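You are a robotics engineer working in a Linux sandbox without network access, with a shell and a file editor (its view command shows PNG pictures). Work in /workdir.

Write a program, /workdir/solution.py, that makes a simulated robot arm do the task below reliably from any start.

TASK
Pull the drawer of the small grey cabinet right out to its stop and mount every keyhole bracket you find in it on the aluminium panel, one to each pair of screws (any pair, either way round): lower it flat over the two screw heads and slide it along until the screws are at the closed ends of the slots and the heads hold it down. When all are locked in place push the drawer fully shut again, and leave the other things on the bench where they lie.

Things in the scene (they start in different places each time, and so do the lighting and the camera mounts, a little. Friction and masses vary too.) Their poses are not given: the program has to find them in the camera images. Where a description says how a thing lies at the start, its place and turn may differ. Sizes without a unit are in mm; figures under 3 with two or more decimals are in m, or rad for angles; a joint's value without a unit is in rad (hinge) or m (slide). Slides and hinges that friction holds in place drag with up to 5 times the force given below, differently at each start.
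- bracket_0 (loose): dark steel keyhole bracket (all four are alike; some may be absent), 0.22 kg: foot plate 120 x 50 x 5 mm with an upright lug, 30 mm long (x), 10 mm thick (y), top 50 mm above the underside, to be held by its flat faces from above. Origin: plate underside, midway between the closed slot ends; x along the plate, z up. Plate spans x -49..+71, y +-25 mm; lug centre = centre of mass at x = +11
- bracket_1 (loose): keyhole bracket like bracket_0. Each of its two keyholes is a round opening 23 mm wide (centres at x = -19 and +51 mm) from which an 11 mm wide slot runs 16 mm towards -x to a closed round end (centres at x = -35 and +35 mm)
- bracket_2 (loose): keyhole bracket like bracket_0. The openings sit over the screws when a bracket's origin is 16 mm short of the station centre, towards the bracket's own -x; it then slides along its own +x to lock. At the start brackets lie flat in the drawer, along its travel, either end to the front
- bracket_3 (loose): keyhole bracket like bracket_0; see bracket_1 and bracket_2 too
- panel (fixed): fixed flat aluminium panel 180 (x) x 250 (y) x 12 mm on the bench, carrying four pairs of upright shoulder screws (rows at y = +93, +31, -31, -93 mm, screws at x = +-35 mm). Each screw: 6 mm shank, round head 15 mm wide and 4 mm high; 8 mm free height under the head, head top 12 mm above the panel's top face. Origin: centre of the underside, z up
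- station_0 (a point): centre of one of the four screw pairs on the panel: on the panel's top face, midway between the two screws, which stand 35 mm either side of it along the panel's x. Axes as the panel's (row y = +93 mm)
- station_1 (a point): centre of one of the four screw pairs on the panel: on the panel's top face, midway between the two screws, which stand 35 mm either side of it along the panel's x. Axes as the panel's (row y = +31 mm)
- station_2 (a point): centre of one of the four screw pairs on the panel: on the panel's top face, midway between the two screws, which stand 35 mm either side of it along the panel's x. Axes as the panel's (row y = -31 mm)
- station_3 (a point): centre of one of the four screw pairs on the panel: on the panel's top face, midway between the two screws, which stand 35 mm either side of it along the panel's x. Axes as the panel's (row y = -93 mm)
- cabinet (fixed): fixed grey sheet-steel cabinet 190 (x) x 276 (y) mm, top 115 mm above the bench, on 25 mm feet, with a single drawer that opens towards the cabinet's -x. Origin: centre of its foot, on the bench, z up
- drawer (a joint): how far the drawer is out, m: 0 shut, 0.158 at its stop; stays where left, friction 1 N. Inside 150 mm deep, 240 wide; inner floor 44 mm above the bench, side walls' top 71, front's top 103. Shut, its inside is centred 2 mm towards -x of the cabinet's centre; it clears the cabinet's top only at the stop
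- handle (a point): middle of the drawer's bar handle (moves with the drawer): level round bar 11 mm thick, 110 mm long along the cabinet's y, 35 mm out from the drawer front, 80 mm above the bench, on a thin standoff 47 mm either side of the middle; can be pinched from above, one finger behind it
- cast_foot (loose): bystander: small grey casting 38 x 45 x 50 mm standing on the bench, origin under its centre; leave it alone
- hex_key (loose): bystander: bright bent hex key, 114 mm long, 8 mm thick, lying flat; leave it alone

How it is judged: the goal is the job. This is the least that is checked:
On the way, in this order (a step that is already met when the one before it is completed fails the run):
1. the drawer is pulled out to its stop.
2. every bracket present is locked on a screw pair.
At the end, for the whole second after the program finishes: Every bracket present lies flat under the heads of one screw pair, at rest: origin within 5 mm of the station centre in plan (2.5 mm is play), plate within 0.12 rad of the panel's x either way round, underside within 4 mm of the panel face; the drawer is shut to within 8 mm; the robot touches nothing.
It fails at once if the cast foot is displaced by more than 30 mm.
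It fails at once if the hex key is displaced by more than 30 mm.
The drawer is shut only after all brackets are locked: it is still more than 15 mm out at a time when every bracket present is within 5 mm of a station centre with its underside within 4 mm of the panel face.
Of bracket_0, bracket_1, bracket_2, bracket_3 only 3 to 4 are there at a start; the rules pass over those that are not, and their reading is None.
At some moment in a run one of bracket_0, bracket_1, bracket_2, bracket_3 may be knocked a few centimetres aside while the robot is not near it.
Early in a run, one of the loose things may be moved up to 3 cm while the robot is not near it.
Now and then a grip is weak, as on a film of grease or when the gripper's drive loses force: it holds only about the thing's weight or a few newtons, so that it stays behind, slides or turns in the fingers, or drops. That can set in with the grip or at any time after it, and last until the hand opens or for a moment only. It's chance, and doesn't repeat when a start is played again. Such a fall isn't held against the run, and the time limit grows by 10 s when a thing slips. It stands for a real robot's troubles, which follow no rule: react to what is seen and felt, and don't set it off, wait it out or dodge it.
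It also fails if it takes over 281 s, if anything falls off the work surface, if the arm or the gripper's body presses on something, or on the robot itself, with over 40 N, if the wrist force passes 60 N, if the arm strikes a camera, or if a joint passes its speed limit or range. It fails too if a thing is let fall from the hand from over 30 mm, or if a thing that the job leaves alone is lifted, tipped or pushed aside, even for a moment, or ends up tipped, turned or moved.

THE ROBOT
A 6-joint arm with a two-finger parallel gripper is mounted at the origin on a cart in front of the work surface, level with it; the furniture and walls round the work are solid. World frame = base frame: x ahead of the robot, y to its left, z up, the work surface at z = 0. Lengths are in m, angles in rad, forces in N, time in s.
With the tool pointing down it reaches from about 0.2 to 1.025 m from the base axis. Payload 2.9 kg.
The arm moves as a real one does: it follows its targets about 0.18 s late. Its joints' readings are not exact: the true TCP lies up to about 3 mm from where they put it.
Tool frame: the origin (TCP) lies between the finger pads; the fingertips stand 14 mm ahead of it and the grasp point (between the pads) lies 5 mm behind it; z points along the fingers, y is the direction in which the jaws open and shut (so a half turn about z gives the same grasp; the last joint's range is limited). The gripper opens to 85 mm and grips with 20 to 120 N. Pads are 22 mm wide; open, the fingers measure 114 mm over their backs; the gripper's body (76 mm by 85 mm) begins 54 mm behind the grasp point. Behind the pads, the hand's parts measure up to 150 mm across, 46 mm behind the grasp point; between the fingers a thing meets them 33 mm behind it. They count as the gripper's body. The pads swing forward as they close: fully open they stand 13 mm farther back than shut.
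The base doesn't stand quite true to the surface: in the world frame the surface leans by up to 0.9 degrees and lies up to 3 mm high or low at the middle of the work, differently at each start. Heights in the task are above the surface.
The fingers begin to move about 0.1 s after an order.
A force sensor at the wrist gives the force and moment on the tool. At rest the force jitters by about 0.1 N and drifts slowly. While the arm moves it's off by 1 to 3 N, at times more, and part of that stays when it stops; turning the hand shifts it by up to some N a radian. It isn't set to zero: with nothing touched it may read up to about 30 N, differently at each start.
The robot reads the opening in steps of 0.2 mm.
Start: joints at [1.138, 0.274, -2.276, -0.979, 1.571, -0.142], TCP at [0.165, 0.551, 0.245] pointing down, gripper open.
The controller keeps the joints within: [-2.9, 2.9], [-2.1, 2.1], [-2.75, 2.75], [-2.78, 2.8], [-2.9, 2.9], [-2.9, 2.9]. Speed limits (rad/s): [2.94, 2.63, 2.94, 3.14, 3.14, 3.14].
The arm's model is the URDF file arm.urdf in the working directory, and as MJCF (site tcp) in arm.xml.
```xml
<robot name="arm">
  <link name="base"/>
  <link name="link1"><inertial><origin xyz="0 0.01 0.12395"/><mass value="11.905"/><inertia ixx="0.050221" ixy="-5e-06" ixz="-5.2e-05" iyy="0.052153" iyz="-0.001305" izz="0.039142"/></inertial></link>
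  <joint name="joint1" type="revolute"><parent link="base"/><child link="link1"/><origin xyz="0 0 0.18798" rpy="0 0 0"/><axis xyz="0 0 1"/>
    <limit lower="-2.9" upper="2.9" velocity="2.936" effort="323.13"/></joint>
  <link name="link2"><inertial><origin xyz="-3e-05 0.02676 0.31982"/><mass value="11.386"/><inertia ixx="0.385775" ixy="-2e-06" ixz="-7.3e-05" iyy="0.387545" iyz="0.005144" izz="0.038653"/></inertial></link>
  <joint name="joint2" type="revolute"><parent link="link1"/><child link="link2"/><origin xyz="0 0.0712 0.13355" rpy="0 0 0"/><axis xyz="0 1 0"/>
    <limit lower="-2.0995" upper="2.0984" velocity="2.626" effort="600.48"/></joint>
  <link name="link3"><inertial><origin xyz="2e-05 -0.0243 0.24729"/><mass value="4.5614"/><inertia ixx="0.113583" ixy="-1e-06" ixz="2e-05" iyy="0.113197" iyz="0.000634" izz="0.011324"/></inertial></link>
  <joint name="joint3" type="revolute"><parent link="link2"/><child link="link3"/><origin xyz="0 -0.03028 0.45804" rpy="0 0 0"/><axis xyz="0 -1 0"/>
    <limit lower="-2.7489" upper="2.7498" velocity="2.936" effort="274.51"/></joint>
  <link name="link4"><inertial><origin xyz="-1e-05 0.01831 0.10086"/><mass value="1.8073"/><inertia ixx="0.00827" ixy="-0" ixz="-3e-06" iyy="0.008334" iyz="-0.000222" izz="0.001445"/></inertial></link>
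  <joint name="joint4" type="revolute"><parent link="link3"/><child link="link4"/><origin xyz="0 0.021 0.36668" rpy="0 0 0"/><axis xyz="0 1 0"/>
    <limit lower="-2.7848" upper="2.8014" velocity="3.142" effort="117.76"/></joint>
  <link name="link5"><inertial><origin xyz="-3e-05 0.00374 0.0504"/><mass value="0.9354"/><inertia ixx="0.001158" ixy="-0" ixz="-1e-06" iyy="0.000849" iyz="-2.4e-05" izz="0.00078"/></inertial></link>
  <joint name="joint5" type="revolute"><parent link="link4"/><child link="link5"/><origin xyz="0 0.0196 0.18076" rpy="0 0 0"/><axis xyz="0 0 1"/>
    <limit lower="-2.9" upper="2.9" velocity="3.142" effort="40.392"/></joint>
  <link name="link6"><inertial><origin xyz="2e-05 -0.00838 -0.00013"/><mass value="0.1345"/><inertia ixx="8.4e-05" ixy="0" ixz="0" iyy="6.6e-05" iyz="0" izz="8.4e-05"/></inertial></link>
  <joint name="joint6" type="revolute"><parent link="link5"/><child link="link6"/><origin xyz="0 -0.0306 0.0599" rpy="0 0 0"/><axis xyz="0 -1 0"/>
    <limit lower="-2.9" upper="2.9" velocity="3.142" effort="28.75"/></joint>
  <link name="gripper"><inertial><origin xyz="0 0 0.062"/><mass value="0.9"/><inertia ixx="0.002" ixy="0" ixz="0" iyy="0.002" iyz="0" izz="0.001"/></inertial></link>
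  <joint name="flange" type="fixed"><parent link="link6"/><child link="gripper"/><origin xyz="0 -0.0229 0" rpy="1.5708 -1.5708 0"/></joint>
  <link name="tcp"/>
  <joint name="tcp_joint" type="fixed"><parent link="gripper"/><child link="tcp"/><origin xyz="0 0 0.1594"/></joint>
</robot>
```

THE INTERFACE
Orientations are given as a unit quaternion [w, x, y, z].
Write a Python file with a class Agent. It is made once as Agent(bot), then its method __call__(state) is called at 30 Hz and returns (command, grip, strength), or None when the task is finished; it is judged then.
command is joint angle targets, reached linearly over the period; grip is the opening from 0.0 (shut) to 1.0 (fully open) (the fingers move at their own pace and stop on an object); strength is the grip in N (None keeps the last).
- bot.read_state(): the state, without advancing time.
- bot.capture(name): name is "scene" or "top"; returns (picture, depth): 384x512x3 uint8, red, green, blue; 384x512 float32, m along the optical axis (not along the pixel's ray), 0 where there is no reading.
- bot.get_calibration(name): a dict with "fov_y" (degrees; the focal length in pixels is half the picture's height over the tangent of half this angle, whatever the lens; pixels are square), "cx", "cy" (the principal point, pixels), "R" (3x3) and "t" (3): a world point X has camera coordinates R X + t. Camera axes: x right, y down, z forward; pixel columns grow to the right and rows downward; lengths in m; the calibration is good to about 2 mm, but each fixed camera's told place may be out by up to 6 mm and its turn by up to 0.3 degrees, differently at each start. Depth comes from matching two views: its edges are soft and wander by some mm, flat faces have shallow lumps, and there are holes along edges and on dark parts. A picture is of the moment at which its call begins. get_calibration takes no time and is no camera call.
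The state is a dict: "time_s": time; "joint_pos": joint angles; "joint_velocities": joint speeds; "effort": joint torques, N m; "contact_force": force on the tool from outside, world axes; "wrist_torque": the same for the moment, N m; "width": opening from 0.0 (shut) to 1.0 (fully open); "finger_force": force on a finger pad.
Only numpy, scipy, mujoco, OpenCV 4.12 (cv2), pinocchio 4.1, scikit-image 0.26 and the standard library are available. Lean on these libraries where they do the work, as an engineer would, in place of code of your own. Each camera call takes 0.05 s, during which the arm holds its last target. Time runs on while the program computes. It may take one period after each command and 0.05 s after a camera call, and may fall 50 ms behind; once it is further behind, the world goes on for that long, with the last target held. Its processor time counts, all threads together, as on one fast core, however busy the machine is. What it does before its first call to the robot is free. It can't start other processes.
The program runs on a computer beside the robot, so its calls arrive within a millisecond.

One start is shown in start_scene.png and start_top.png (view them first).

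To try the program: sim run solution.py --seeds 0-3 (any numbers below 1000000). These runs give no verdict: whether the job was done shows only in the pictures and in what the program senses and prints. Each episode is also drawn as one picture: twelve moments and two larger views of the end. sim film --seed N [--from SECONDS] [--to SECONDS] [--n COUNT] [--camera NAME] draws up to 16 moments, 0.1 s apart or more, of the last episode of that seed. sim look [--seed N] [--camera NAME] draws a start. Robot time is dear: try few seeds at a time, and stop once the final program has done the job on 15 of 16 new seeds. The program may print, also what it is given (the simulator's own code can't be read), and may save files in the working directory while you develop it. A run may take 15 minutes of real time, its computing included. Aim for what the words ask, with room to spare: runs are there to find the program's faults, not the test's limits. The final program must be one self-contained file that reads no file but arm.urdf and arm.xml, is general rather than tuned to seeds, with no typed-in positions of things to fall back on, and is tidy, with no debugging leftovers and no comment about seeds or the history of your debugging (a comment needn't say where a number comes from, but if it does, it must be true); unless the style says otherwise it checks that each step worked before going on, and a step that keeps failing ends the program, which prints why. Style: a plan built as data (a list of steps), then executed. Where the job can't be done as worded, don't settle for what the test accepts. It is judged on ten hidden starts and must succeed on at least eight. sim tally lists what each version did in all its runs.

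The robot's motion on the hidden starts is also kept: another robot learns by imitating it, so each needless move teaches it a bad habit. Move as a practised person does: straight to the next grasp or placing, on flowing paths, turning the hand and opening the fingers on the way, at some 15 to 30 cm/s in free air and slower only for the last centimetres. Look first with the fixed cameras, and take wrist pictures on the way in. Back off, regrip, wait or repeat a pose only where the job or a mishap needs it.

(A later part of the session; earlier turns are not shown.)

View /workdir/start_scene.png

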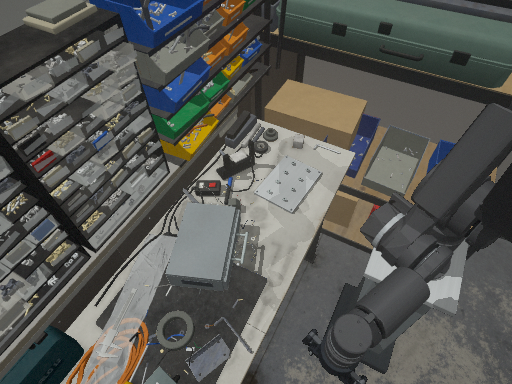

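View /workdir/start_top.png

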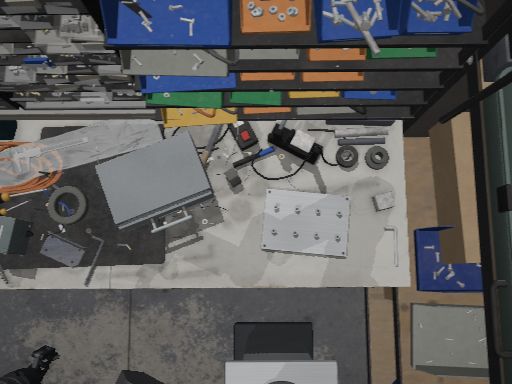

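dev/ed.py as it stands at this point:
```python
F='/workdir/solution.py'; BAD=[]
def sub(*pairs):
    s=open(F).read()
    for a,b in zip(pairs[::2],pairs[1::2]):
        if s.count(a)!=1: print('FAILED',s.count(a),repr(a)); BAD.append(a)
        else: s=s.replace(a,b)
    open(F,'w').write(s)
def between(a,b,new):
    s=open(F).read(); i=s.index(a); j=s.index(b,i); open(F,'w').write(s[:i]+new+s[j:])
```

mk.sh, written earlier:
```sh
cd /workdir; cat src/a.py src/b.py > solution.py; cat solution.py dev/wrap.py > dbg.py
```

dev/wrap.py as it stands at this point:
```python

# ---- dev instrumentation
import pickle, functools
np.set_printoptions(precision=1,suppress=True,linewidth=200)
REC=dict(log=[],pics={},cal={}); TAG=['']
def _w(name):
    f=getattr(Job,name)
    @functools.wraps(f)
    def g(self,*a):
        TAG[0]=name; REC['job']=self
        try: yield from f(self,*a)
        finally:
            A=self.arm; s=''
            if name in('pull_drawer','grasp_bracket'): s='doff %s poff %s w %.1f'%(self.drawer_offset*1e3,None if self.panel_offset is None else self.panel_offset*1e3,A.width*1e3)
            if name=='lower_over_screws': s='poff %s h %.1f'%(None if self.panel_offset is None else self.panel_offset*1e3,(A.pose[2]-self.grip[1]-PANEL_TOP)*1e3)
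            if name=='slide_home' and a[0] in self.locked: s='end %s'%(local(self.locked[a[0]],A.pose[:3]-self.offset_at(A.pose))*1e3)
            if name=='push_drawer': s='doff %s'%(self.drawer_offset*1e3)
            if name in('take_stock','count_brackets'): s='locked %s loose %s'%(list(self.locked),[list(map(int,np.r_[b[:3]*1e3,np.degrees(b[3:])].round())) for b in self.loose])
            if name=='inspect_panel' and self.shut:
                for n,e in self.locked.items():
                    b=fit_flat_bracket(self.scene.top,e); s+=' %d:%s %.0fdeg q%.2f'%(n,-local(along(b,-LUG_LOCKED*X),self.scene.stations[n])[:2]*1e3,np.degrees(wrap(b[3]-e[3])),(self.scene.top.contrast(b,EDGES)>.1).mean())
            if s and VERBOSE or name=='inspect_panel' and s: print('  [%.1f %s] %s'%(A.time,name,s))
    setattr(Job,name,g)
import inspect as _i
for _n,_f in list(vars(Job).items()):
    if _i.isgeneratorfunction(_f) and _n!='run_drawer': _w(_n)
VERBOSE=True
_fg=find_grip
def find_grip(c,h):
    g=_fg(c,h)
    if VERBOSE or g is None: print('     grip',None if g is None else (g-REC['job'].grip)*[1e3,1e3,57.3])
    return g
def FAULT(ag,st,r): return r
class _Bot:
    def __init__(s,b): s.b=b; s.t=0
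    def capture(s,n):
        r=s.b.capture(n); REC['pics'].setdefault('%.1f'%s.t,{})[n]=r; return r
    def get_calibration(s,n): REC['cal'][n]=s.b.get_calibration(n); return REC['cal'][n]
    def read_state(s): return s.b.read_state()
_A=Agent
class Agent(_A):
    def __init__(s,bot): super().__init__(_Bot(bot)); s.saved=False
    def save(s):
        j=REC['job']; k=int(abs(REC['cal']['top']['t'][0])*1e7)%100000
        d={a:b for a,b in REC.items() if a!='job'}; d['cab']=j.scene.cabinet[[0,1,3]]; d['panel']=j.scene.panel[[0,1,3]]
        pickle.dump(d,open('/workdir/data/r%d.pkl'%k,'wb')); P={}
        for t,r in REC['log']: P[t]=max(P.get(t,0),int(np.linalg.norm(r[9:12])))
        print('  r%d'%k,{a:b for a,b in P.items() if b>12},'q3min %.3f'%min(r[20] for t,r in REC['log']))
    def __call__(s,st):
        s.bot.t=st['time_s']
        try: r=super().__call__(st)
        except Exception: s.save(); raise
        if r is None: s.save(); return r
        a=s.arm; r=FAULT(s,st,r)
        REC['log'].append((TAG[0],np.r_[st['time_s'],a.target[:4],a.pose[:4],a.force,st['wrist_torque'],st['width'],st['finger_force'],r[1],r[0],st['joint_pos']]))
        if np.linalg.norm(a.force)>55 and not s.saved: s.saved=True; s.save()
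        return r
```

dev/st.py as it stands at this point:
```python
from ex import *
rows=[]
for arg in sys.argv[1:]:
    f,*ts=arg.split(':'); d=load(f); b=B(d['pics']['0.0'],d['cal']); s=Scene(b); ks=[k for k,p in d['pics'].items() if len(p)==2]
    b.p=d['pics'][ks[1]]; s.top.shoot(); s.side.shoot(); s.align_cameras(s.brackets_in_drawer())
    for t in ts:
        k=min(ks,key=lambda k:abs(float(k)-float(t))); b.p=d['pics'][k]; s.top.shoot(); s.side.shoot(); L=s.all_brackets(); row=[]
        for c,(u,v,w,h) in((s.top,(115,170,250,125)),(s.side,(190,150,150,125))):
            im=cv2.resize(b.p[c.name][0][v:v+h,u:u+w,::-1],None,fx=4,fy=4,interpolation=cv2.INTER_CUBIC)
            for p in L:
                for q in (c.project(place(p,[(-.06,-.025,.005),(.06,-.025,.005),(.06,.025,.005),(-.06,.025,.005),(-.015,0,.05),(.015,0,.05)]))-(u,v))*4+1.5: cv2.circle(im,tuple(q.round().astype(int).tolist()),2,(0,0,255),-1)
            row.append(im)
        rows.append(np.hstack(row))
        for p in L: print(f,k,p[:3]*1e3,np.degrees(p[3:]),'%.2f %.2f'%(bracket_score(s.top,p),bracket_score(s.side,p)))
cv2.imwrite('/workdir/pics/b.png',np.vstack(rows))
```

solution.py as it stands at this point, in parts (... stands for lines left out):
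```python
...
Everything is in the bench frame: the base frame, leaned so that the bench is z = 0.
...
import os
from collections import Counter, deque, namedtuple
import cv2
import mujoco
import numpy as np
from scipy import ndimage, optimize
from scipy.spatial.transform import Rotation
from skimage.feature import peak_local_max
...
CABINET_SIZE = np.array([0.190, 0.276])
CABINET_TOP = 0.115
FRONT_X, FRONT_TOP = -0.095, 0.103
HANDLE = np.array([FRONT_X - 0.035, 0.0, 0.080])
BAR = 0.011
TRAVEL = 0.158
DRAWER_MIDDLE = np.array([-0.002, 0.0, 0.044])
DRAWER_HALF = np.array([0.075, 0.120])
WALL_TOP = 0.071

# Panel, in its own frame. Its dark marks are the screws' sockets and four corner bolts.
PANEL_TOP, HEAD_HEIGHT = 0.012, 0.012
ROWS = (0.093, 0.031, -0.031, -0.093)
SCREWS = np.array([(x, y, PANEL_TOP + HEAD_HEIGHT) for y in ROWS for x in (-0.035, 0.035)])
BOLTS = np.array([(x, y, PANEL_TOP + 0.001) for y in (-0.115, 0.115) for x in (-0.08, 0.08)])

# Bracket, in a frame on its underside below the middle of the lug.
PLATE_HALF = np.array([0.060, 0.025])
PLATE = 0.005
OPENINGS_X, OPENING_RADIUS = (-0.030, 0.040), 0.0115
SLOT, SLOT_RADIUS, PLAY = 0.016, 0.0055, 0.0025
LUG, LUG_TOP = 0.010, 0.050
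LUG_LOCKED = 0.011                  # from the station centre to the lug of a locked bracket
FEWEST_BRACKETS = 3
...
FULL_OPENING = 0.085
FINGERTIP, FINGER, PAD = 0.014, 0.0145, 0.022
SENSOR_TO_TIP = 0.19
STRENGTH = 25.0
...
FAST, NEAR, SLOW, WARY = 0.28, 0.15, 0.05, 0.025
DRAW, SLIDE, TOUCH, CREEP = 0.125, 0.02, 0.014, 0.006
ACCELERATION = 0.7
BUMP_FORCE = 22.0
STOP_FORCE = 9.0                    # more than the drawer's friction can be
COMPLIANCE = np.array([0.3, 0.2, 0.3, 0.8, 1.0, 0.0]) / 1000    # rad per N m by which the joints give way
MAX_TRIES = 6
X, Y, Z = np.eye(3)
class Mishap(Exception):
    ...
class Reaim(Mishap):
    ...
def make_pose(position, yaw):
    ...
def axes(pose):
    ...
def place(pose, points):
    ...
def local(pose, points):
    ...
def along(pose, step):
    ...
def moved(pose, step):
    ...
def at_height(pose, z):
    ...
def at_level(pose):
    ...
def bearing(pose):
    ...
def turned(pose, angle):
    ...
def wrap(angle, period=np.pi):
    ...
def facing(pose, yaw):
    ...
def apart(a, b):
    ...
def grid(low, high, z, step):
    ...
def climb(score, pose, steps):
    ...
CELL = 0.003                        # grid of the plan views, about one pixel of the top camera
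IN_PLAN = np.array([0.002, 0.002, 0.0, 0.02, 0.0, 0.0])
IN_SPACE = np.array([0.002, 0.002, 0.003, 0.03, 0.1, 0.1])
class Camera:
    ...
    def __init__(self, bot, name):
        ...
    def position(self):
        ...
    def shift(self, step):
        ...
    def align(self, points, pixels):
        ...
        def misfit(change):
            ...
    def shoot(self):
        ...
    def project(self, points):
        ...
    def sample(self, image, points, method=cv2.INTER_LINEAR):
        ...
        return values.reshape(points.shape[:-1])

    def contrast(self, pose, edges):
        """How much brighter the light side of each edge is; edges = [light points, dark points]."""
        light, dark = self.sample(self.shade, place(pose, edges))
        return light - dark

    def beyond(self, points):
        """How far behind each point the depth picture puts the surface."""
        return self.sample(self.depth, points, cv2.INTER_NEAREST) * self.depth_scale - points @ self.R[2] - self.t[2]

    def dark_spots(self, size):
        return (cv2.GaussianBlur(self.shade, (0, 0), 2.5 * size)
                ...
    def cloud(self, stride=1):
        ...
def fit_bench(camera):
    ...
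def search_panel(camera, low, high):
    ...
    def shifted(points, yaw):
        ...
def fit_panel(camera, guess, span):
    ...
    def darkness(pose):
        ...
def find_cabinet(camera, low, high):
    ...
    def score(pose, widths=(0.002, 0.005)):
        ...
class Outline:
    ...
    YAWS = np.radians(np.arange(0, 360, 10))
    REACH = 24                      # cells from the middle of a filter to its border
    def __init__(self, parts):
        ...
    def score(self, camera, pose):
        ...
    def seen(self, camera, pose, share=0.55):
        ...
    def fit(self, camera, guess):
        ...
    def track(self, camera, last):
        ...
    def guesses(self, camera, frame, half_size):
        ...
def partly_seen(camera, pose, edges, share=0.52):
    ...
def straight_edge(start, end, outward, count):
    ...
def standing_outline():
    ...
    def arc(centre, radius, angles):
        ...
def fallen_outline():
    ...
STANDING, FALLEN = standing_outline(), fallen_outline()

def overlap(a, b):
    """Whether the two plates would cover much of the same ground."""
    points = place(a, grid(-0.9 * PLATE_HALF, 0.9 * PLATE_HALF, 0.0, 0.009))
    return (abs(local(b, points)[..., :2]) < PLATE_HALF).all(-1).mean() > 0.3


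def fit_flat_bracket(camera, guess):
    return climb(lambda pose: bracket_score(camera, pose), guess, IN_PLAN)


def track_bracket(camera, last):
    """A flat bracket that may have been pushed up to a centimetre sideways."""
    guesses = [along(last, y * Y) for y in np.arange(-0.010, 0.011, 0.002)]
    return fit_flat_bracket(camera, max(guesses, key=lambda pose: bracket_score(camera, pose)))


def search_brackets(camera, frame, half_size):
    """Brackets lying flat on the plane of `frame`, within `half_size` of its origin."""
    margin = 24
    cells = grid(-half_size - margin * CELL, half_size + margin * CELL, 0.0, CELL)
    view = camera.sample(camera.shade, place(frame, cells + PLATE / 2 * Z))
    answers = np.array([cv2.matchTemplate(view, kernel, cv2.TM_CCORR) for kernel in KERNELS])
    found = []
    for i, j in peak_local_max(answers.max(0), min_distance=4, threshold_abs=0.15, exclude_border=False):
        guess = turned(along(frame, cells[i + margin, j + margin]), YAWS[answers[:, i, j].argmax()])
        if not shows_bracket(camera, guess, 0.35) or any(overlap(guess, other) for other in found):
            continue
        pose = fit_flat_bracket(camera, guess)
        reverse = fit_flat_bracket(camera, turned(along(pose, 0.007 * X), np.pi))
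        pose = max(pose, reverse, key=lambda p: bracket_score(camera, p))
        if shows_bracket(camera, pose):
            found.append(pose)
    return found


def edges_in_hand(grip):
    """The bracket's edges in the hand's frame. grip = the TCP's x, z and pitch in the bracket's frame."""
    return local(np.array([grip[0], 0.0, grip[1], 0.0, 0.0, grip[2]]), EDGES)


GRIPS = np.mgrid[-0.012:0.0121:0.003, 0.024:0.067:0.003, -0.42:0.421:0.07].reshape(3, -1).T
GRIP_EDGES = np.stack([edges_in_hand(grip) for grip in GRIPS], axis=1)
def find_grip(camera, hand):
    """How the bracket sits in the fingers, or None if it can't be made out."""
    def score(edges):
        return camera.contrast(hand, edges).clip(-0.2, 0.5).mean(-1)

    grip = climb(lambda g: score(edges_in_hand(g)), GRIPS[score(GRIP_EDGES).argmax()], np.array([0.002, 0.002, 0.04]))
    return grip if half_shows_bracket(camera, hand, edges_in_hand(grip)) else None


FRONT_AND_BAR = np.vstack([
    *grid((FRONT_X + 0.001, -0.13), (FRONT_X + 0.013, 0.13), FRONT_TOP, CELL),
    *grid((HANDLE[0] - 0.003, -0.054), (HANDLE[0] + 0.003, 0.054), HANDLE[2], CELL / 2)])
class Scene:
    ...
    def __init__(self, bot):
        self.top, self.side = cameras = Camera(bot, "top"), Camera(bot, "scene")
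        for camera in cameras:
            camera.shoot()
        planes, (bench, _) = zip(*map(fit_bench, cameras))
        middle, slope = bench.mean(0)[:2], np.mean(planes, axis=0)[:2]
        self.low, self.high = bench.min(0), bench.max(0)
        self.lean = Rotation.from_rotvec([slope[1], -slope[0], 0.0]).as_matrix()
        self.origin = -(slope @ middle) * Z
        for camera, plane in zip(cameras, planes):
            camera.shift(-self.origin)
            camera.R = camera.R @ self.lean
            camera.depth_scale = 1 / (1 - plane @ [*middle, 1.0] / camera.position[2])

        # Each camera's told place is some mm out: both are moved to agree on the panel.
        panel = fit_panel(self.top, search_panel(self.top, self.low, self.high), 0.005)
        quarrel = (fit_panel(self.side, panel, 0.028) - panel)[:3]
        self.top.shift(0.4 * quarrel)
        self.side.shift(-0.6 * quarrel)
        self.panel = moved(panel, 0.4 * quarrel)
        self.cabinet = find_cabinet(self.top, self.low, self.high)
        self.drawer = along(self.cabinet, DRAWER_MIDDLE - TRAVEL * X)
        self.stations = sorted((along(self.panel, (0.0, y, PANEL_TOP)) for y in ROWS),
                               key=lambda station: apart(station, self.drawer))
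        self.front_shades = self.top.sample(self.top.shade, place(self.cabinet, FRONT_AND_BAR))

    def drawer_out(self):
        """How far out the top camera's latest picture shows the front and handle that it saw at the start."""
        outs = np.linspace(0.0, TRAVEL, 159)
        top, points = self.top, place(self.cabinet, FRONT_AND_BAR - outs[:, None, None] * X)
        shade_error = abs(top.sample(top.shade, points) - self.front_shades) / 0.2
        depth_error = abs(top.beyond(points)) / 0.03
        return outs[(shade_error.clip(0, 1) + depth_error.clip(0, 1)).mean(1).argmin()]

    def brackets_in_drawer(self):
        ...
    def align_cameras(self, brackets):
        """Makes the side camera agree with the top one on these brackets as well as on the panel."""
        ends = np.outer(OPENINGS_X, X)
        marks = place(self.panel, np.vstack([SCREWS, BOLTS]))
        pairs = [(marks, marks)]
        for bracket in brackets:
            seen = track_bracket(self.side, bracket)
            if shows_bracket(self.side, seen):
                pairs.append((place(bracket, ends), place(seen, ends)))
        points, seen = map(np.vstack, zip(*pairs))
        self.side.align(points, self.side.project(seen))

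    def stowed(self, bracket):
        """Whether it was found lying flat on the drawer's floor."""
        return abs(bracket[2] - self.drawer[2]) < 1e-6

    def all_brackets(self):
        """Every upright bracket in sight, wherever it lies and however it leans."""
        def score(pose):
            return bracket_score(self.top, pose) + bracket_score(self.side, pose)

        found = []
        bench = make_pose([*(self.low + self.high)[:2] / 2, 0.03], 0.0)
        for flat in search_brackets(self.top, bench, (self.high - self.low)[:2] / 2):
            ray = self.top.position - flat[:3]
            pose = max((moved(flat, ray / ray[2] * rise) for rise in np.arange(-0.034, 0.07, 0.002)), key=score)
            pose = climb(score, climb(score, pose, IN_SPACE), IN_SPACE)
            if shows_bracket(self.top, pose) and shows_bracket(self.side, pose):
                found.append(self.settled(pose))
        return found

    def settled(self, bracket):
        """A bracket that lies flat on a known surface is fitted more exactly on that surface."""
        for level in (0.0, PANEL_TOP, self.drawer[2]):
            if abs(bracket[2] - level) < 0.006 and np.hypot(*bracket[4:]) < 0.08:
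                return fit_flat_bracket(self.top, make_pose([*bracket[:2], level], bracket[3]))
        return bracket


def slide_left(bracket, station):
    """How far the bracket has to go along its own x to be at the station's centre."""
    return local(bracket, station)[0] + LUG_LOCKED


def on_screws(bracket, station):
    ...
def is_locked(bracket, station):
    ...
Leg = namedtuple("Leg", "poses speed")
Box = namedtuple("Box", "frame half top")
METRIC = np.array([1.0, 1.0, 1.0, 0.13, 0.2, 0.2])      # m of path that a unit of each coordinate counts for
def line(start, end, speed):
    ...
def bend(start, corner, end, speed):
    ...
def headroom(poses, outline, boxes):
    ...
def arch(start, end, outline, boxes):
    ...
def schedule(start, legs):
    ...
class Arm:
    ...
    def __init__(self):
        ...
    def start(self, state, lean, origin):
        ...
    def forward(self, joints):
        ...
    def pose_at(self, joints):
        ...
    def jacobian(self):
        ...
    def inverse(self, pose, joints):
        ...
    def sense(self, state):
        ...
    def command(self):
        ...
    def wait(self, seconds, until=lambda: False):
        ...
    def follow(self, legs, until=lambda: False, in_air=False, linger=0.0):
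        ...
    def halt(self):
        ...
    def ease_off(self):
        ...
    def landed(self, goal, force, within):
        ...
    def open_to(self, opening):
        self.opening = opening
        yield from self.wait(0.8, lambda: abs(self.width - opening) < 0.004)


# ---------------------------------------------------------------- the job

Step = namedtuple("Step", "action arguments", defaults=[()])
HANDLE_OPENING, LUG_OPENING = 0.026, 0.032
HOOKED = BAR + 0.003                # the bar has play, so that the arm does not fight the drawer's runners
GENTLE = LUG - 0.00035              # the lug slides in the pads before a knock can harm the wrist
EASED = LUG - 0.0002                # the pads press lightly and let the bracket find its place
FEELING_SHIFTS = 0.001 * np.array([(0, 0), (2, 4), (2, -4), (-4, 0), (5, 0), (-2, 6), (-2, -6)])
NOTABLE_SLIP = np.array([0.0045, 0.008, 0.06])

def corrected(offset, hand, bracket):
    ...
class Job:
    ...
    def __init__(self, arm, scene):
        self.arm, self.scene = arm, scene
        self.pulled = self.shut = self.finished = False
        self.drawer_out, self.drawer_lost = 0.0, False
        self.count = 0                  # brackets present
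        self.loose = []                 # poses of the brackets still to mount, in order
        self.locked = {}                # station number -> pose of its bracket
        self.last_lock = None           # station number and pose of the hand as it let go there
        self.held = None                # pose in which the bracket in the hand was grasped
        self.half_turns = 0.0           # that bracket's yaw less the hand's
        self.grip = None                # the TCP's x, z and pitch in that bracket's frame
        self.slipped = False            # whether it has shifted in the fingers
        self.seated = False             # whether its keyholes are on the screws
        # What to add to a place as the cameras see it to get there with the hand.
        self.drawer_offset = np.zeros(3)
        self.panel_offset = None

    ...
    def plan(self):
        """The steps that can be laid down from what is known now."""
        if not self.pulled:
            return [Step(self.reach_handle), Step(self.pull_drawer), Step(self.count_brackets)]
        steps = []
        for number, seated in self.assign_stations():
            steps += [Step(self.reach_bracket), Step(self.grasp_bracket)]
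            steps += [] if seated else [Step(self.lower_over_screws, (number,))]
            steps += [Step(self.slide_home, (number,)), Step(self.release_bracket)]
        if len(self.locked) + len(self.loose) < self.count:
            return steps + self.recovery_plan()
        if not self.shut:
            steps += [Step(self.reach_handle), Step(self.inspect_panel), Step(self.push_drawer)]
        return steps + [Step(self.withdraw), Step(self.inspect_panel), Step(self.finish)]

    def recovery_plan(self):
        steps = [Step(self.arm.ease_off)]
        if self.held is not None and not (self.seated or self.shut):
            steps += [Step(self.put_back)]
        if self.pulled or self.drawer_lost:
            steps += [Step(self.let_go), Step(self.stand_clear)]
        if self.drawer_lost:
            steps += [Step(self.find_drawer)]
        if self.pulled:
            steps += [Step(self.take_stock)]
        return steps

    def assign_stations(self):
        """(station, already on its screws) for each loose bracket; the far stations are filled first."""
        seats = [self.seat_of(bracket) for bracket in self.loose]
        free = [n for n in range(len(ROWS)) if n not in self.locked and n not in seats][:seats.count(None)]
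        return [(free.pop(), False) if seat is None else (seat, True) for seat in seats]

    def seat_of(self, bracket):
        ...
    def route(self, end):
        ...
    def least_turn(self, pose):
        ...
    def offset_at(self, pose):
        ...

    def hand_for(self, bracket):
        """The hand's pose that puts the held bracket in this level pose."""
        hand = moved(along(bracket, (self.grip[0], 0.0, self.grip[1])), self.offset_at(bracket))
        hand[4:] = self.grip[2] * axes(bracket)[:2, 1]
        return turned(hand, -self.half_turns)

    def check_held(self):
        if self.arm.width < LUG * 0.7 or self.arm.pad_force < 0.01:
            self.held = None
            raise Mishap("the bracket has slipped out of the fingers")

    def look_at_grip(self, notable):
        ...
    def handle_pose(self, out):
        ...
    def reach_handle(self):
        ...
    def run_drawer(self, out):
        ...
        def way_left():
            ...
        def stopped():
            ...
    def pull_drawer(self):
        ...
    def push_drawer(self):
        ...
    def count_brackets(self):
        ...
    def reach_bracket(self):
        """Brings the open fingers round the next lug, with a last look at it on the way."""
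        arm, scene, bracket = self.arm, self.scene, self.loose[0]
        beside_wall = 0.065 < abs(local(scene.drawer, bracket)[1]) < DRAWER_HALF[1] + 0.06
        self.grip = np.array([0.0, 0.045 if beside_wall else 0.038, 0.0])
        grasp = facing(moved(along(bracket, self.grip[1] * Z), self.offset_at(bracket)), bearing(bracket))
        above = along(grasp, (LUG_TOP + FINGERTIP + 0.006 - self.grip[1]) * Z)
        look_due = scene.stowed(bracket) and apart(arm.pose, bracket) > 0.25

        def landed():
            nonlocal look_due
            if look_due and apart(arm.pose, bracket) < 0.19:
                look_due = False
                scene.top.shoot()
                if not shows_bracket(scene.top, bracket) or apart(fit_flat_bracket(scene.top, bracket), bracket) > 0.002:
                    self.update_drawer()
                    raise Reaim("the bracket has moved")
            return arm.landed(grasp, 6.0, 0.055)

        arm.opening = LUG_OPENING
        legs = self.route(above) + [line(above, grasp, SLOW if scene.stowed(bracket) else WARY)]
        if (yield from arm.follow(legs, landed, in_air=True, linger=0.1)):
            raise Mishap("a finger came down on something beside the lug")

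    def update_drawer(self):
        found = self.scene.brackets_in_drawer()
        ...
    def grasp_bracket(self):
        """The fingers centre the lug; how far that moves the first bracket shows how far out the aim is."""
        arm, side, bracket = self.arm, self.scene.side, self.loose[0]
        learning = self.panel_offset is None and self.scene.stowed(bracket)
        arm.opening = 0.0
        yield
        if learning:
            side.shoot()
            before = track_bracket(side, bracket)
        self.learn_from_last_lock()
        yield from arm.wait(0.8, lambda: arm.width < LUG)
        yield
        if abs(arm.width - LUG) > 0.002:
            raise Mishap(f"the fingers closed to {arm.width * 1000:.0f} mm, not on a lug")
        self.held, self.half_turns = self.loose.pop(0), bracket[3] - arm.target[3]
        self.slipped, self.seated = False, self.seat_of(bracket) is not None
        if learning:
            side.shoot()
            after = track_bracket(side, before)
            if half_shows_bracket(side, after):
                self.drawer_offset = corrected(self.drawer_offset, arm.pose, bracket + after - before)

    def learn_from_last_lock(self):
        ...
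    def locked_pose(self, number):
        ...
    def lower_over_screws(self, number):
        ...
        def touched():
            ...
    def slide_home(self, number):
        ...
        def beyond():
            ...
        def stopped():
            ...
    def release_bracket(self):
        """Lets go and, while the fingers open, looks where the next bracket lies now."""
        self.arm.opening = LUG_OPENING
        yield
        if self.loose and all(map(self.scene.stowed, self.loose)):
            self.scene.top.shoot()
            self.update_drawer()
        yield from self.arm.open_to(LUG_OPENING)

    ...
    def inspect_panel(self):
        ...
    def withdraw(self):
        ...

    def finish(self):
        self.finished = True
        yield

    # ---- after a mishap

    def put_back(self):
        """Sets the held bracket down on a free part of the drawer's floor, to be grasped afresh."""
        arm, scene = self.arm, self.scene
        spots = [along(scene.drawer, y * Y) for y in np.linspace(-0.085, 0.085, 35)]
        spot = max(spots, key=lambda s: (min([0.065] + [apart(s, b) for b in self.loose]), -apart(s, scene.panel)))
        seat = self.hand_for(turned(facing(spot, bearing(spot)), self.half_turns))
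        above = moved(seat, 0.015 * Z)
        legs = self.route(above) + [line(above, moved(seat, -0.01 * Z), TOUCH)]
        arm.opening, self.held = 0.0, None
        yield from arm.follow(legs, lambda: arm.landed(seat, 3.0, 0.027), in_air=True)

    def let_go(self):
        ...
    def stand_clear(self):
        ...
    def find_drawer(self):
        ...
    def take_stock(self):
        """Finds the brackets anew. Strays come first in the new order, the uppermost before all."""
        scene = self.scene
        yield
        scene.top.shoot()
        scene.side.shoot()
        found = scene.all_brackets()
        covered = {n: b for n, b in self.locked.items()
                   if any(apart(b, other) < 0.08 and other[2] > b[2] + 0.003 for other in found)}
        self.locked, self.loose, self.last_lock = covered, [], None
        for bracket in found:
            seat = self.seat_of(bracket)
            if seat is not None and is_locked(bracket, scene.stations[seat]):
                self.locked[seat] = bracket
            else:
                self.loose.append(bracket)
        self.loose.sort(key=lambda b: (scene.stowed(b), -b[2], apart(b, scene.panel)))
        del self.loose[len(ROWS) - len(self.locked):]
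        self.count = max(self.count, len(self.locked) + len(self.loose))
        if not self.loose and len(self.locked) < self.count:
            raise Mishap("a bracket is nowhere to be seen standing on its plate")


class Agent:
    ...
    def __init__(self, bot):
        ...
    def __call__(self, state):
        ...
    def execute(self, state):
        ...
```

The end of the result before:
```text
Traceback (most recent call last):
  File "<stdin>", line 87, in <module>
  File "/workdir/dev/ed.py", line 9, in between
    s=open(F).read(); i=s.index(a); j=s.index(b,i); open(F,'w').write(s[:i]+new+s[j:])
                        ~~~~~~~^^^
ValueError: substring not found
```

```bash
cd /workdir/dev; cp ../solution.py bak.py; cat > edit.py <<'E'
from ed import *
between("def fit_flat_bracket","def edges_in_hand",'''def search_brackets(camera, frame, half_size):
    """Brackets standing on the plane of `frame`, within `half_size` of its origin."""
    found = []
    for guess in STANDING.guesses(camera, frame, half_size):
        if STANDING.seen(camera, guess, 0.3) and not any(overlap(guess, other) for other in found):
            pose = STANDING.fit(camera, guess)
            reverse = STANDING.fit(camera, turned(along(pose, 0.007 * X), np.pi))
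            pose = max(pose, reverse, key=lambda p: STANDING.score(camera, p))
            if STANDING.seen(camera, pose):
                found.append(pose)
    return found


''')
between("    def all_brackets","def slide_left",'''    def level_under(self, pose):
        """Height of the surface below a place, with the drawer out."""
        surfaces = ((self.drawer, DRAWER_HALF, self.drawer[2]), (self.cabinet, CABINET_SIZE / 2, CABINET_TOP),
                    (self.panel, PANEL_HALF, PANEL_TOP))
        return next((z for frame, half, z in surfaces if (abs(local(frame, pose)[:2]) < half).all()), 0.0)

    def standing_brackets(self):
        """Every bracket that both cameras see right way up, wherever it lies and however it leans."""
        def score(pose):
            return STANDING.score(self.top, pose) + STANDING.score(self.side, pose)

        found = []
        for flat in (search_brackets(self.top, at_height(self.cabinet, CABINET_TOP), CABINET_SIZE / 2)
                     + search_brackets(self.top, self.drawer, DRAWER_HALF + 0.02)
                     + search_brackets(self.top, at_height(self.bench, PANEL_TOP), self.bench_half)):
            heights = flat[2] + np.arange(-0.016, 0.05, 0.002)
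            pose = max((self.top.same_sight(flat, z) for z in heights), key=score)
            if not any(apart(pose, other) < 0.02 for other in found):
                pose = climb(score, climb(score, pose, IN_SPACE), IN_SPACE)
                if STANDING.seen(self.top, pose) and partly_seen(self.side, pose, STANDING.edges):
                    found.append(self.settled(pose))
        return found

    def settled(self, bracket):
        """A bracket whose middle is down on a surface lies flat, and is fitted more exactly so."""
        level = self.level_under(bracket)
        if abs(bracket[2] - level) < (0.006 if np.hypot(*bracket[4:]) < 0.08 else 0.003):
            return STANDING.fit(self.top, at_level(at_height(bracket, level)))
        return bracket

    def fallen_bracket(self):
        """A bracket on its side, where there was nothing so dark at the start; or None."""
        top = self.top
        for guess in FALLEN.guesses(top, at_height(self.bench, 0.03), self.bench_half):
            level = self.level_under(guess)
            pose = FALLEN.track(top, at_height(top.same_sight(guess, level + 0.02), level))
            darkening = top.sample(self.first_shade - top.shade, place(pose, FALLEN.edges[1]))
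            if FALLEN.seen(top, pose, 0.65) and np.median(darkening) > 0.2:
                return pose
        return None


''')
import re
s=open(F).read()
s=s.replace("half_shows_bracket(camera, hand,","partly_seen(camera, hand,")
s=re.sub(r"half_shows_bracket\((\w+), (\w+)\)",r"partly_seen(\1, \2, STANDING.edges)",s)
for a,b in(("shows_bracket(","STANDING.seen("),("fit_flat_bracket(","STANDING.fit("),("track_bracket(","STANDING.track("),("grip[2]]), EDGES)","grip[2]]), STANDING.edges)"),("self.low, self.high","low, high")): s=s.replace(a,b)
open(F,'w').write(s)
w=open('wrap.py').read().replace("fit_flat_bracket","STANDING.fit").replace(",EDGES",",STANDING.edges").replace(">55 and",">42 and").replace("_n!='run_drawer'","_n not in('run_drawer','close_on')"); open('wrap.py','w').write(w)
w=open('st.py').read().replace("bracket_score","STANDING.score").replace("L=s.all_brackets();","L=s.standing_brackets(); q=s.fallen_bracket(); print('fallen',None if q is None else q*1e3);"); open('st.py','w').write(w)
sub("IN_PLAN = ","LEAST_CONTRAST = 0.08               # of an edge, in log brightness\nIN_PLAN = ","PANEL_TOP, HEAD_HEIGHT =","PANEL_HALF = np.array([0.090, 0.125])\nPANEL_TOP, HEAD_HEIGHT =",
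"bench.min(0), bench.max(0)\n","bench.min(0), bench.max(0)\n        self.bench, self.bench_half = make_pose((low + high) / 2, 0.0), (high - low)[:2] / 2\n",
"        self.front_shades = self.top.sample(self.top.shade, place(self.cabinet, FRONT_AND_BAR))\n","        self.first_shade = self.top.shade\n",
"        shade_error = abs(top.sample(top.shade, points) - self.front_shades) / 0.2","        shade_error = abs(top.sample(top.shade, points) - top.sample(self.first_shade, points[0])) / 0.2",
"    def beyond(self, points",'''    def same_sight(self, pose, z):
        """The pose moved along its line of sight to height z."""
        ray = self.position - pose[:3]
        return moved(pose, ray * (z - pose[2]) / ray[2])

    def beyond(self, points''',
"        self.locked = {} ","        self.fallen = None              # pose of a bracket that lies on its side\n        self.left_behind = None         # where a bracket that slipped at the lift should still be\n        self.locked = {} ",
'''        steps = []
        for number, seated in self.assign_stations():
            steps += [Step(self.reach_bracket), Step(self.grasp_bracket)]
            steps += [] if seated else [Step(self.lower_over_screws, (number,))]
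''','''        if self.fallen is not None:
            return [Step(self.grasp_fallen), Step(self.stand_up), Step(self.stand_clear), Step(self.take_stock)]
        steps = []
        for bracket, number in zip(self.loose, self.assign_stations()):
            steps += [Step(self.reach_bracket), Step(self.grasp_bracket)]
            if self.seat_of(bracket) is None:
                steps += [] if self.scene.stowed(bracket) else [Step(self.lift_free)]
                steps += [Step(self.lower_over_screws, (number,))]
''',"return steps + self.recovery_plan()","return steps + [Step(self.stand_clear), Step(self.take_stock)]",
"(station, already on its screws) for each loose bracket; the far stations are filled first.","A station for each loose bracket: the one it is on, or else a free one, the far ones first.",
"[(free.pop(), False) if seat is None else (seat, True) for seat in seats]","[free.pop() if seat is None else seat for seat in seats]",
"        steps = [Step(self.arm.ease_off)]\n","        if self.left_behind is not None:\n            return [Step(self.look_below)]\n        steps = [Step(self.arm.ease_off)]\n",
'''            self.held = None
            raise Mishap("the bracket has slipped''','''            if self.scene.stowed(self.held) and apart(self.arm.pose, self.held) < 0.015:
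                self.left_behind = self.held
            self.held = None
            raise Mishap("the bracket has slipped''',
'''        yield from arm.wait(0.8, lambda: arm.width < LUG)
        yield
        if abs(arm.width - LUG) > 0.002:
            raise Mishap(f"the fingers closed to {arm.width * 1000:.0f} mm, not on a lug")
        self.held, self.half_turns = self.loose.pop(0), bracket[3] - arm.target[3]
        self.slipped, self.seated = False, self.seat_of(bracket) is not None
''','''        yield from self.close_on(bracket, LUG)
        del self.loose[0]
''',"    def check_held(",'''    def close_on(self, bracket, thickness):
        arm = self.arm
        arm.opening = 0.0
        yield from arm.wait(0.8, lambda: arm.width < thickness)
        yield
        if abs(arm.width - thickness) > 0.002:
            raise Mishap(f"the fingers closed to {arm.width * 1000:.0f} mm, not {thickness * 1000:.0f}")
        self.held, self.half_turns = bracket, bracket[3] - arm.target[3]
        self.slipped, self.seated = False, self.seat_of(bracket) is not None

    def check_held(''',
"    def put_back(",'''    def look_below(self):
        """A bracket that stayed behind can be grasped again at once, if it is seen still lying there."""
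        bracket, self.left_behind = self.left_behind, None
        side = self.scene.side
        yield from self.arm.open_to(LUG_OPENING)
        side.shoot()
        seen = STANDING.track(side, bracket)
        if apart(seen, bracket) > 0.008 or not partly_seen(side, seen, STANDING.edges):
            raise Mishap("the bracket is not where it was")
        self.loose.insert(0, seen)

    def lift_free(self):
        """Raises a stray bracket gently, first drawing it from under any screw head that is over a slot."""
        arm, bracket = self.arm, self.held
        free = arm.target
        for screw in local(bracket, place(self.scene.panel, SCREWS - 0.004 * Z)):
            for x in OPENINGS_X:
                if -SLOT - 0.005 < screw[0] - x < OPENING_RADIUS and abs(screw[1]) < OPENING_RADIUS and screw[2] > 0:
                    free = moved(arm.target, axes(at_level(bracket)) @ (screw[0] - x, screw[1], 0.0))
        arm.opening = GENTLE
        yield from arm.follow([line(arm.target, free, TOUCH), line(free, moved(free, 0.016 * Z), WARY)],
                              self.check_held)
        arm.opening = 0.0

    def grasp_fallen(self):
        """Takes a bracket that lies on its side by the plate's upper edge, next to the lug."""
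        arm, bracket = self.arm, self.fallen
        self.grip = np.array([0.032, 0.047, 0.0])
        grasp = facing(moved(along(bracket, (self.grip[0], 0.014, self.grip[1])), self.offset_at(bracket)),
                       bearing(bracket))
        above = moved(grasp, 0.03 * Z)
        arm.opening = WIDE_OPENING
        legs = self.route(above) + [line(above, grasp, WARY)]
        if (yield from arm.follow(legs, lambda: arm.landed(grasp, 6.0, 0.055), in_air=True, linger=0.1)):
            raise Mishap("a finger came down on something beside the plate")
        yield from self.close_on(bracket, PLATE)

    def stand_up(self):
        """Rests the plate's lower edge on the cabinet, leaning past its balance, and lets it settle flat."""
        arm = self.arm
        spot = turned(self.least_turn(at_height(self.scene.cabinet, CABINET_TOP)), self.half_turns)
        spot[4:] = 0.7 * axes(spot)[:2, 0]
        rest = turned(along(spot, (self.grip[0], 0.0, self.grip[1])), -self.half_turns)
        above = moved(rest, 0.016 * Z)

        def touched():
            self.check_held()
            return arm.landed(rest, 3.0, 0.02)

        yield from arm.follow(self.route(above) + [line(above, moved(rest, -0.008 * Z), TOUCH)], touched, in_air=True)
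        self.held = None
        yield from arm.open_to(PLATE + 0.011)
        yield from arm.follow([line(arm.target, along(arm.target, 0.035 * Z), SLOW)])

    def put_back(''',"HANDLE_OPENING, LUG_OPENING = 0.026, 0.032","HANDLE_OPENING, LUG_OPENING, WIDE_OPENING = 0.026, 0.032, 0.042",
'''        arm.opening = LUG_OPENING
        legs = self.route''','''        arm.opening = WIDE_OPENING if bracket[4:].any() else LUG_OPENING
        legs = self.route''',"scene.all_brackets()","scene.standing_brackets()",
'''        if not self.loose and len(self.locked) < self.count:
            raise Mishap("a bracket is nowhere to be seen standing on its plate")''','''        missing = len(self.locked) + len(self.loose) < self.count
        self.fallen = scene.fallen_bracket() if missing else None
        if missing and self.fallen is None and not self.loose:
            raise Mishap("a bracket is nowhere to be seen")''')
assert not BAD
E
python3 edit.py && python3 st.py d76052:12:27:42 d78645:12.7:17.8:33.5:45 r65208:37.5 && cd .. && sh dev/mk.sh && (cat dbg.py; echo 'SALT=0;DUR=.3'; cat dev/drop.py) > dbg_drop.py && sim run dbg_drop.py --seeds 9-11 | grep -v 'grasp_bracket\]\|drawer\]'
```

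```text
fallen None
d76052 12.1 [499.8 366.8  44. ] [200.2   0.    0. ] 0.56 0.44
d76052 12.1 [477.9 422.   44. ] [19.6  0.   0. ] 0.57 0.48
d76052 12.1 [534.4 112.5   0. ] [191.1   0.    0. ] 0.44 0.35
fallen None
d76052 27.3 [477.9 422.   44. ] [19.6  0.   0. ] 0.57 0.47
d76052 27.3 [ 511.8 -132.8   12. ] [179.   0.   0.] 0.49 0.28
d76052 27.3 [525.3 121.9   0. ] [185.9   0.    0. ] 0.46 0.33
fallen None
d76052 42.3 [ 511.8 -132.9   12. ] [179.1   0.    0. ] 0.49 0.25
d76052 42.3 [513.4 -76.2  12. ] [178.5   0.    0. ] 0.44 0.33
d76052 42.3 [523.7 102.7   0. ] [3.1 0.  0. ] 0.46 0.33
fallen None
d78645 12.7 [506.8 406.   44. ] [12.1  0.   0. ] 0.40 0.28
d78645 12.7 [530.1 291.7  44. ] [14.9  0.   0. ] 0.38 0.28
d78645 12.7 [573.5 -26.4  12. ] [193.2   0.    0. ] 0.39 0.19
fallen None
d78645 17.8 [510.  408.6  44. ] [12.1  0.   0. ] 0.38 0.27
d78645 17.8 [547.6 286.7  44. ] [11.9  0.   0. ] 0.34 0.26
d78645 17.8 [573.5 -26.3  12. ] [193.2   0.    0. ] 0.39 0.19
fallen [504.4  17.4   0.  233.8   0.    0. ]
d78645 33.5 [509.9 408.7  44. ] [12.  0.  0.] 0.38 0.27
d78645 33.5 [ 516.8 -166.    12. ] [194.4   0.    0. ] 0.43 0.24
fallen [504.3  17.3   0.  231.8   0.    0. ]
d78645 45.0 [ 516.8 -166.    12. ] [194.5   0.    0. ] 0.43 0.24
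d78645 45.0 [509.5 -41.   12. ] [14.2  0.   0. ] 0.41 0.24
fallen None
r65208 37.5 [496.9 442.8  44. ] [12.7  0.   0. ] 0.52 0.41
r65208 37.5 [570.8 -38.3  12. ] [14.4  0.   0. ] 0.52 0.30
r65208 37.5 [532.1  16.7  12. ] [194.   0.   0.] 0.48 0.33
r65208 37.5 [ 561.7 -101.6   12. ] [194.3   0.    0. ] 0.52 0.25
seed 9: ran (73.92 s, 3.12 s of it while the program computed)
  peaks (forces smoothed over 0.04 s; joint_speed as a share of its limit): {'wrist_N': 23.93, 'joint_speed': 0.48}
  printed:
      [6.5 count_brackets] locked [] loose [[564, 227, 44, 202, 0, 0], [544, 281, 44, 21, 0, 0], [520, 335, 44, 201, 0, 0], [501, 387, 44, 18, 0, 0]]
      INJECT 10.71 [588.2  21.9 153.7]
      [10.9 lower_over_screws] poff None h 84.4
    10.9 s, lower_over_screws: the bracket has slipped out of the fingers.
      [13.1 take_stock] locked [] loose [[587, -51, 19, 197, -23, -6], [544, 281, 44, 21, 0, 0], [520, 335, 44, 201, 0, 0], [501, 387, 44, 18, 0, 0]]
         grip [ 1.2  2.2 -0.4]
      [20.4 lower_over_screws] poff [-2.3 -1.5  0. ] h -1.8
      [21.6 slide_home] end [-0.3  1.7 36.2]
      INJECT 26.49 [551.7 192.3 163.8]
      [26.7 lower_over_screws] poff [-1.9 -2.7  0. ] h 111.9
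    26.7 s, lower_over_screws: the bracket has slipped out of the fingers.
      [28.6 take_stock] locked [3] loose [[567, 123, 0, 18, 0, 0], [520, 335, 44, 201, 0, 0], [501, 387, 44, 18, 0, 0]]
         grip [-1.   0.5 -0.1]
      [36.0 lower_over_screws] poff [-1.9 -2.7  0. ] h 1.1
      [37.3 slide_home] end [ 2.6 -1.5 37.2]
         grip [-0.2 -0.1  0.8]
      INJECT 43.01 [566.4  10.3 112.3]
      [43.2 lower_over_screws] poff [-1.9 -2.8  0. ] h 32.0
    43.2 s, lower_over_screws: the bracket has slipped out of the fingers.
      [45.6 take_stock] locked [2, 3] loose [[569, -6, 12, 197, 0, 0], [501, 387, 44, 18, 0, 0]]
      [50.6 slide_home] end [ 1.2 -0.6 40. ]
      INJECT 55.47 [521.  227.2 191.2]
      [55.7 lower_over_screws] poff [-2.  -2.5  0. ] h 129.6
    55.7 s, lower_over_screws: the bracket has slipped out of the fingers.
      [57.5 take_stock] locked [2, 3, 1] loose []
    61.6 s, grasp_fallen: the fingers closed to 8 mm, not 5.
      [64.6 take_stock] locked [2, 3, 1] loose []
    64.6 s, take_stock: a bracket is nowhere to be seen.
      [66.1 take_stock] locked [2, 3, 1] loose []
    66.1 s, take_stock: a bracket is nowhere to be seen.
      [67.6 take_stock] locked [2, 3, 1] loose []
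    67.6 s, take_stock: a bracket is nowhere to be seen.
      [69.1 take_stock] locked [2, 3, 1] loose []
    69.1 s, take_stock: a bracket is nowhere to be seen.
      [70.6 take_stock] locked [2, 3, 1] loose []
    70.6 s, take_stock: a bracket is nowhere to be seen.
      [72.1 take_stock] locked [2, 3, 1] loose []
    72.1 s, take_stock: a bracket is nowhere to be seen.
    Giving up: take_stock has failed 6 times.
      r23977 {'pull_drawer': 18, 'count_brackets': 21, 'grasp_bracket': 19, 'slide_home': 22, 'release_bracket': 14} q3min -2.622
seed 10: ran (67.45 s, 1.18 s of it while the program computed)
  peaks (forces smoothed over 0.04 s; joint_speed as a share of its limit): {'wrist_N': 26.73, 'joint_speed': 0.47}
  printed:
      [6.4 count_brackets] locked [] loose [[544, 235, 44, 195, 0, 0], [530, 292, 44, 15, 0, 0], [507, 406, 44, 12, 0, 0]]
      INJECT 10.51 [542.2  42.5 168.6]
      [10.7 lower_over_screws] poff None h 107.2
    10.7 s, lower_over_screws: the bracket has slipped out of the fingers.
      [12.7 take_stock] locked [] loose [[586, -24, 13, 193, -7, 11], [530, 292, 44, 15, 0, 0], [507, 406, 44, 12, 0, 0]]
         grip [-1.4  0.6 -0.4]
      [19.7 lower_over_screws] poff [-1.7 -0.2  0. ] h 1.3
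      [20.7 slide_home] end [-2.6 -0.5 39.5]
      INJECT 26.27 [527.   67.4 154.7]
      [26.5 lower_over_screws] poff [-1.6 -0.9  0. ] h 91.6
    26.5 s, lower_over_screws: the bracket has slipped out of the fingers.
      [28.4 take_stock] locked [2] loose [[507, 406, 44, 12, 0, 0]]
    32.4 s, grasp_fallen: the fingers closed to 9 mm, not 5.
      [35.1 take_stock] locked [2] loose [[507, 406, 44, 12, 0, 0]]
    39.1 s, grasp_fallen: the fingers closed to 9 mm, not 5.
      [41.9 take_stock] locked [2] loose [[507, 406, 44, 12, 0, 0]]
    45.9 s, grasp_fallen: the fingers closed to 9 mm, not 5.
      [48.7 take_stock] locked [2] loose [[507, 406, 44, 12, 0, 0]]
    52.6 s, grasp_fallen: the fingers closed to 9 mm, not 5.
      [55.5 take_stock] locked [2] loose [[507, 406, 44, 12, 0, 0]]
    59.4 s, grasp_fallen: the fingers closed to 9 mm, not 5.
      [62.2 take_stock] locked [2] loose [[507, 406, 44, 12, 0, 0]]
    66.2 s, grasp_fallen: the fingers closed to 9 mm, not 5.
    Giving up: grasp_fallen has failed 6 times.
      r78645 {'count_brackets': 24, 'grasp_bracket': 18, 'slide_home': 20, 'grasp_fallen': 15} q3min -2.611
seed 11: ran (52.71 s, 1.44 s of it while the program computed)
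  peaks (forces smoothed over 0.04 s; joint_speed as a share of its limit): {'wrist_N': 31.06, 'joint_speed': 0.46}
  printed:
      [5.6 count_brackets] locked [] loose [[508, 250, 44, 192, 0, 0], [492, 308, 44, 13, 0, 0], [481, 363, 44, 193, 0, 0], [471, 423, 44, 12, 0, 0]]
      INJECT 9.97 [505.1  82.3 168.8]
      [10.1 lower_over_screws] poff None h 103.4
    10.1 s, lower_over_screws: the bracket has slipped out of the fingers.
      [12.1 take_stock] locked [] loose [[492, 308, 44, 13, 0, 0], [481, 363, 44, 193, 0, 0], [471, 422, 44, 12, 0, 0]]
    16.2 s, grasp_fallen: the fingers closed to 8 mm, not 5.
      [19.1 take_stock] locked [] loose [[492, 308, 44, 13, 0, 0], [481, 363, 44, 193, 0, 0], [472, 422, 44, 12, 0, 0]]
    23.3 s, grasp_fallen: the fingers closed to 8 mm, not 5.
      [26.2 take_stock] locked [] loose [[503, 313, 44, 11, 0, 0], [481, 363, 44, 193, 0, 0], [472, 423, 44, 12, 0, 0]]
    30.3 s, grasp_fallen: the fingers closed to 8 mm, not 5.
      [33.2 take_stock] locked [] loose [[503, 313, 44, 11, 0, 0], [481, 363, 44, 193, 0, 0], [472, 423, 44, 12, 0, 0]]
    37.4 s, grasp_fallen: the fingers closed to 8 mm, not 5.
      [40.3 take_stock] locked [] loose [[503, 313, 44, 11, 0, 0], [481, 363, 44, 193, 0, 0], [472, 423, 44, 12, 0, 0]]
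    44.4 s, grasp_fallen: the fingers closed to 8 mm, not 5.
      [47.3 take_stock] locked [] loose [[503, 313, 44, 11, 0, 0], [481, 363, 44, 193, 0, 0], [472, 423, 44, 12, 0, 0]]
    51.4 s, grasp_fallen: the fingers closed to 8 mm, not 5.
    Giving up: grasp_fallen has failed 6 times.
      r80382 {'count_brackets': 31} q3min -2.655
seed 9 drawn, picture: /workdir/pics/film_33_9.png
seed 10 drawn, picture: /workdir/pics/film_33_10.png
seed 11 drawn, picture: /workdir/pics/film_33_11.png
3 run
```

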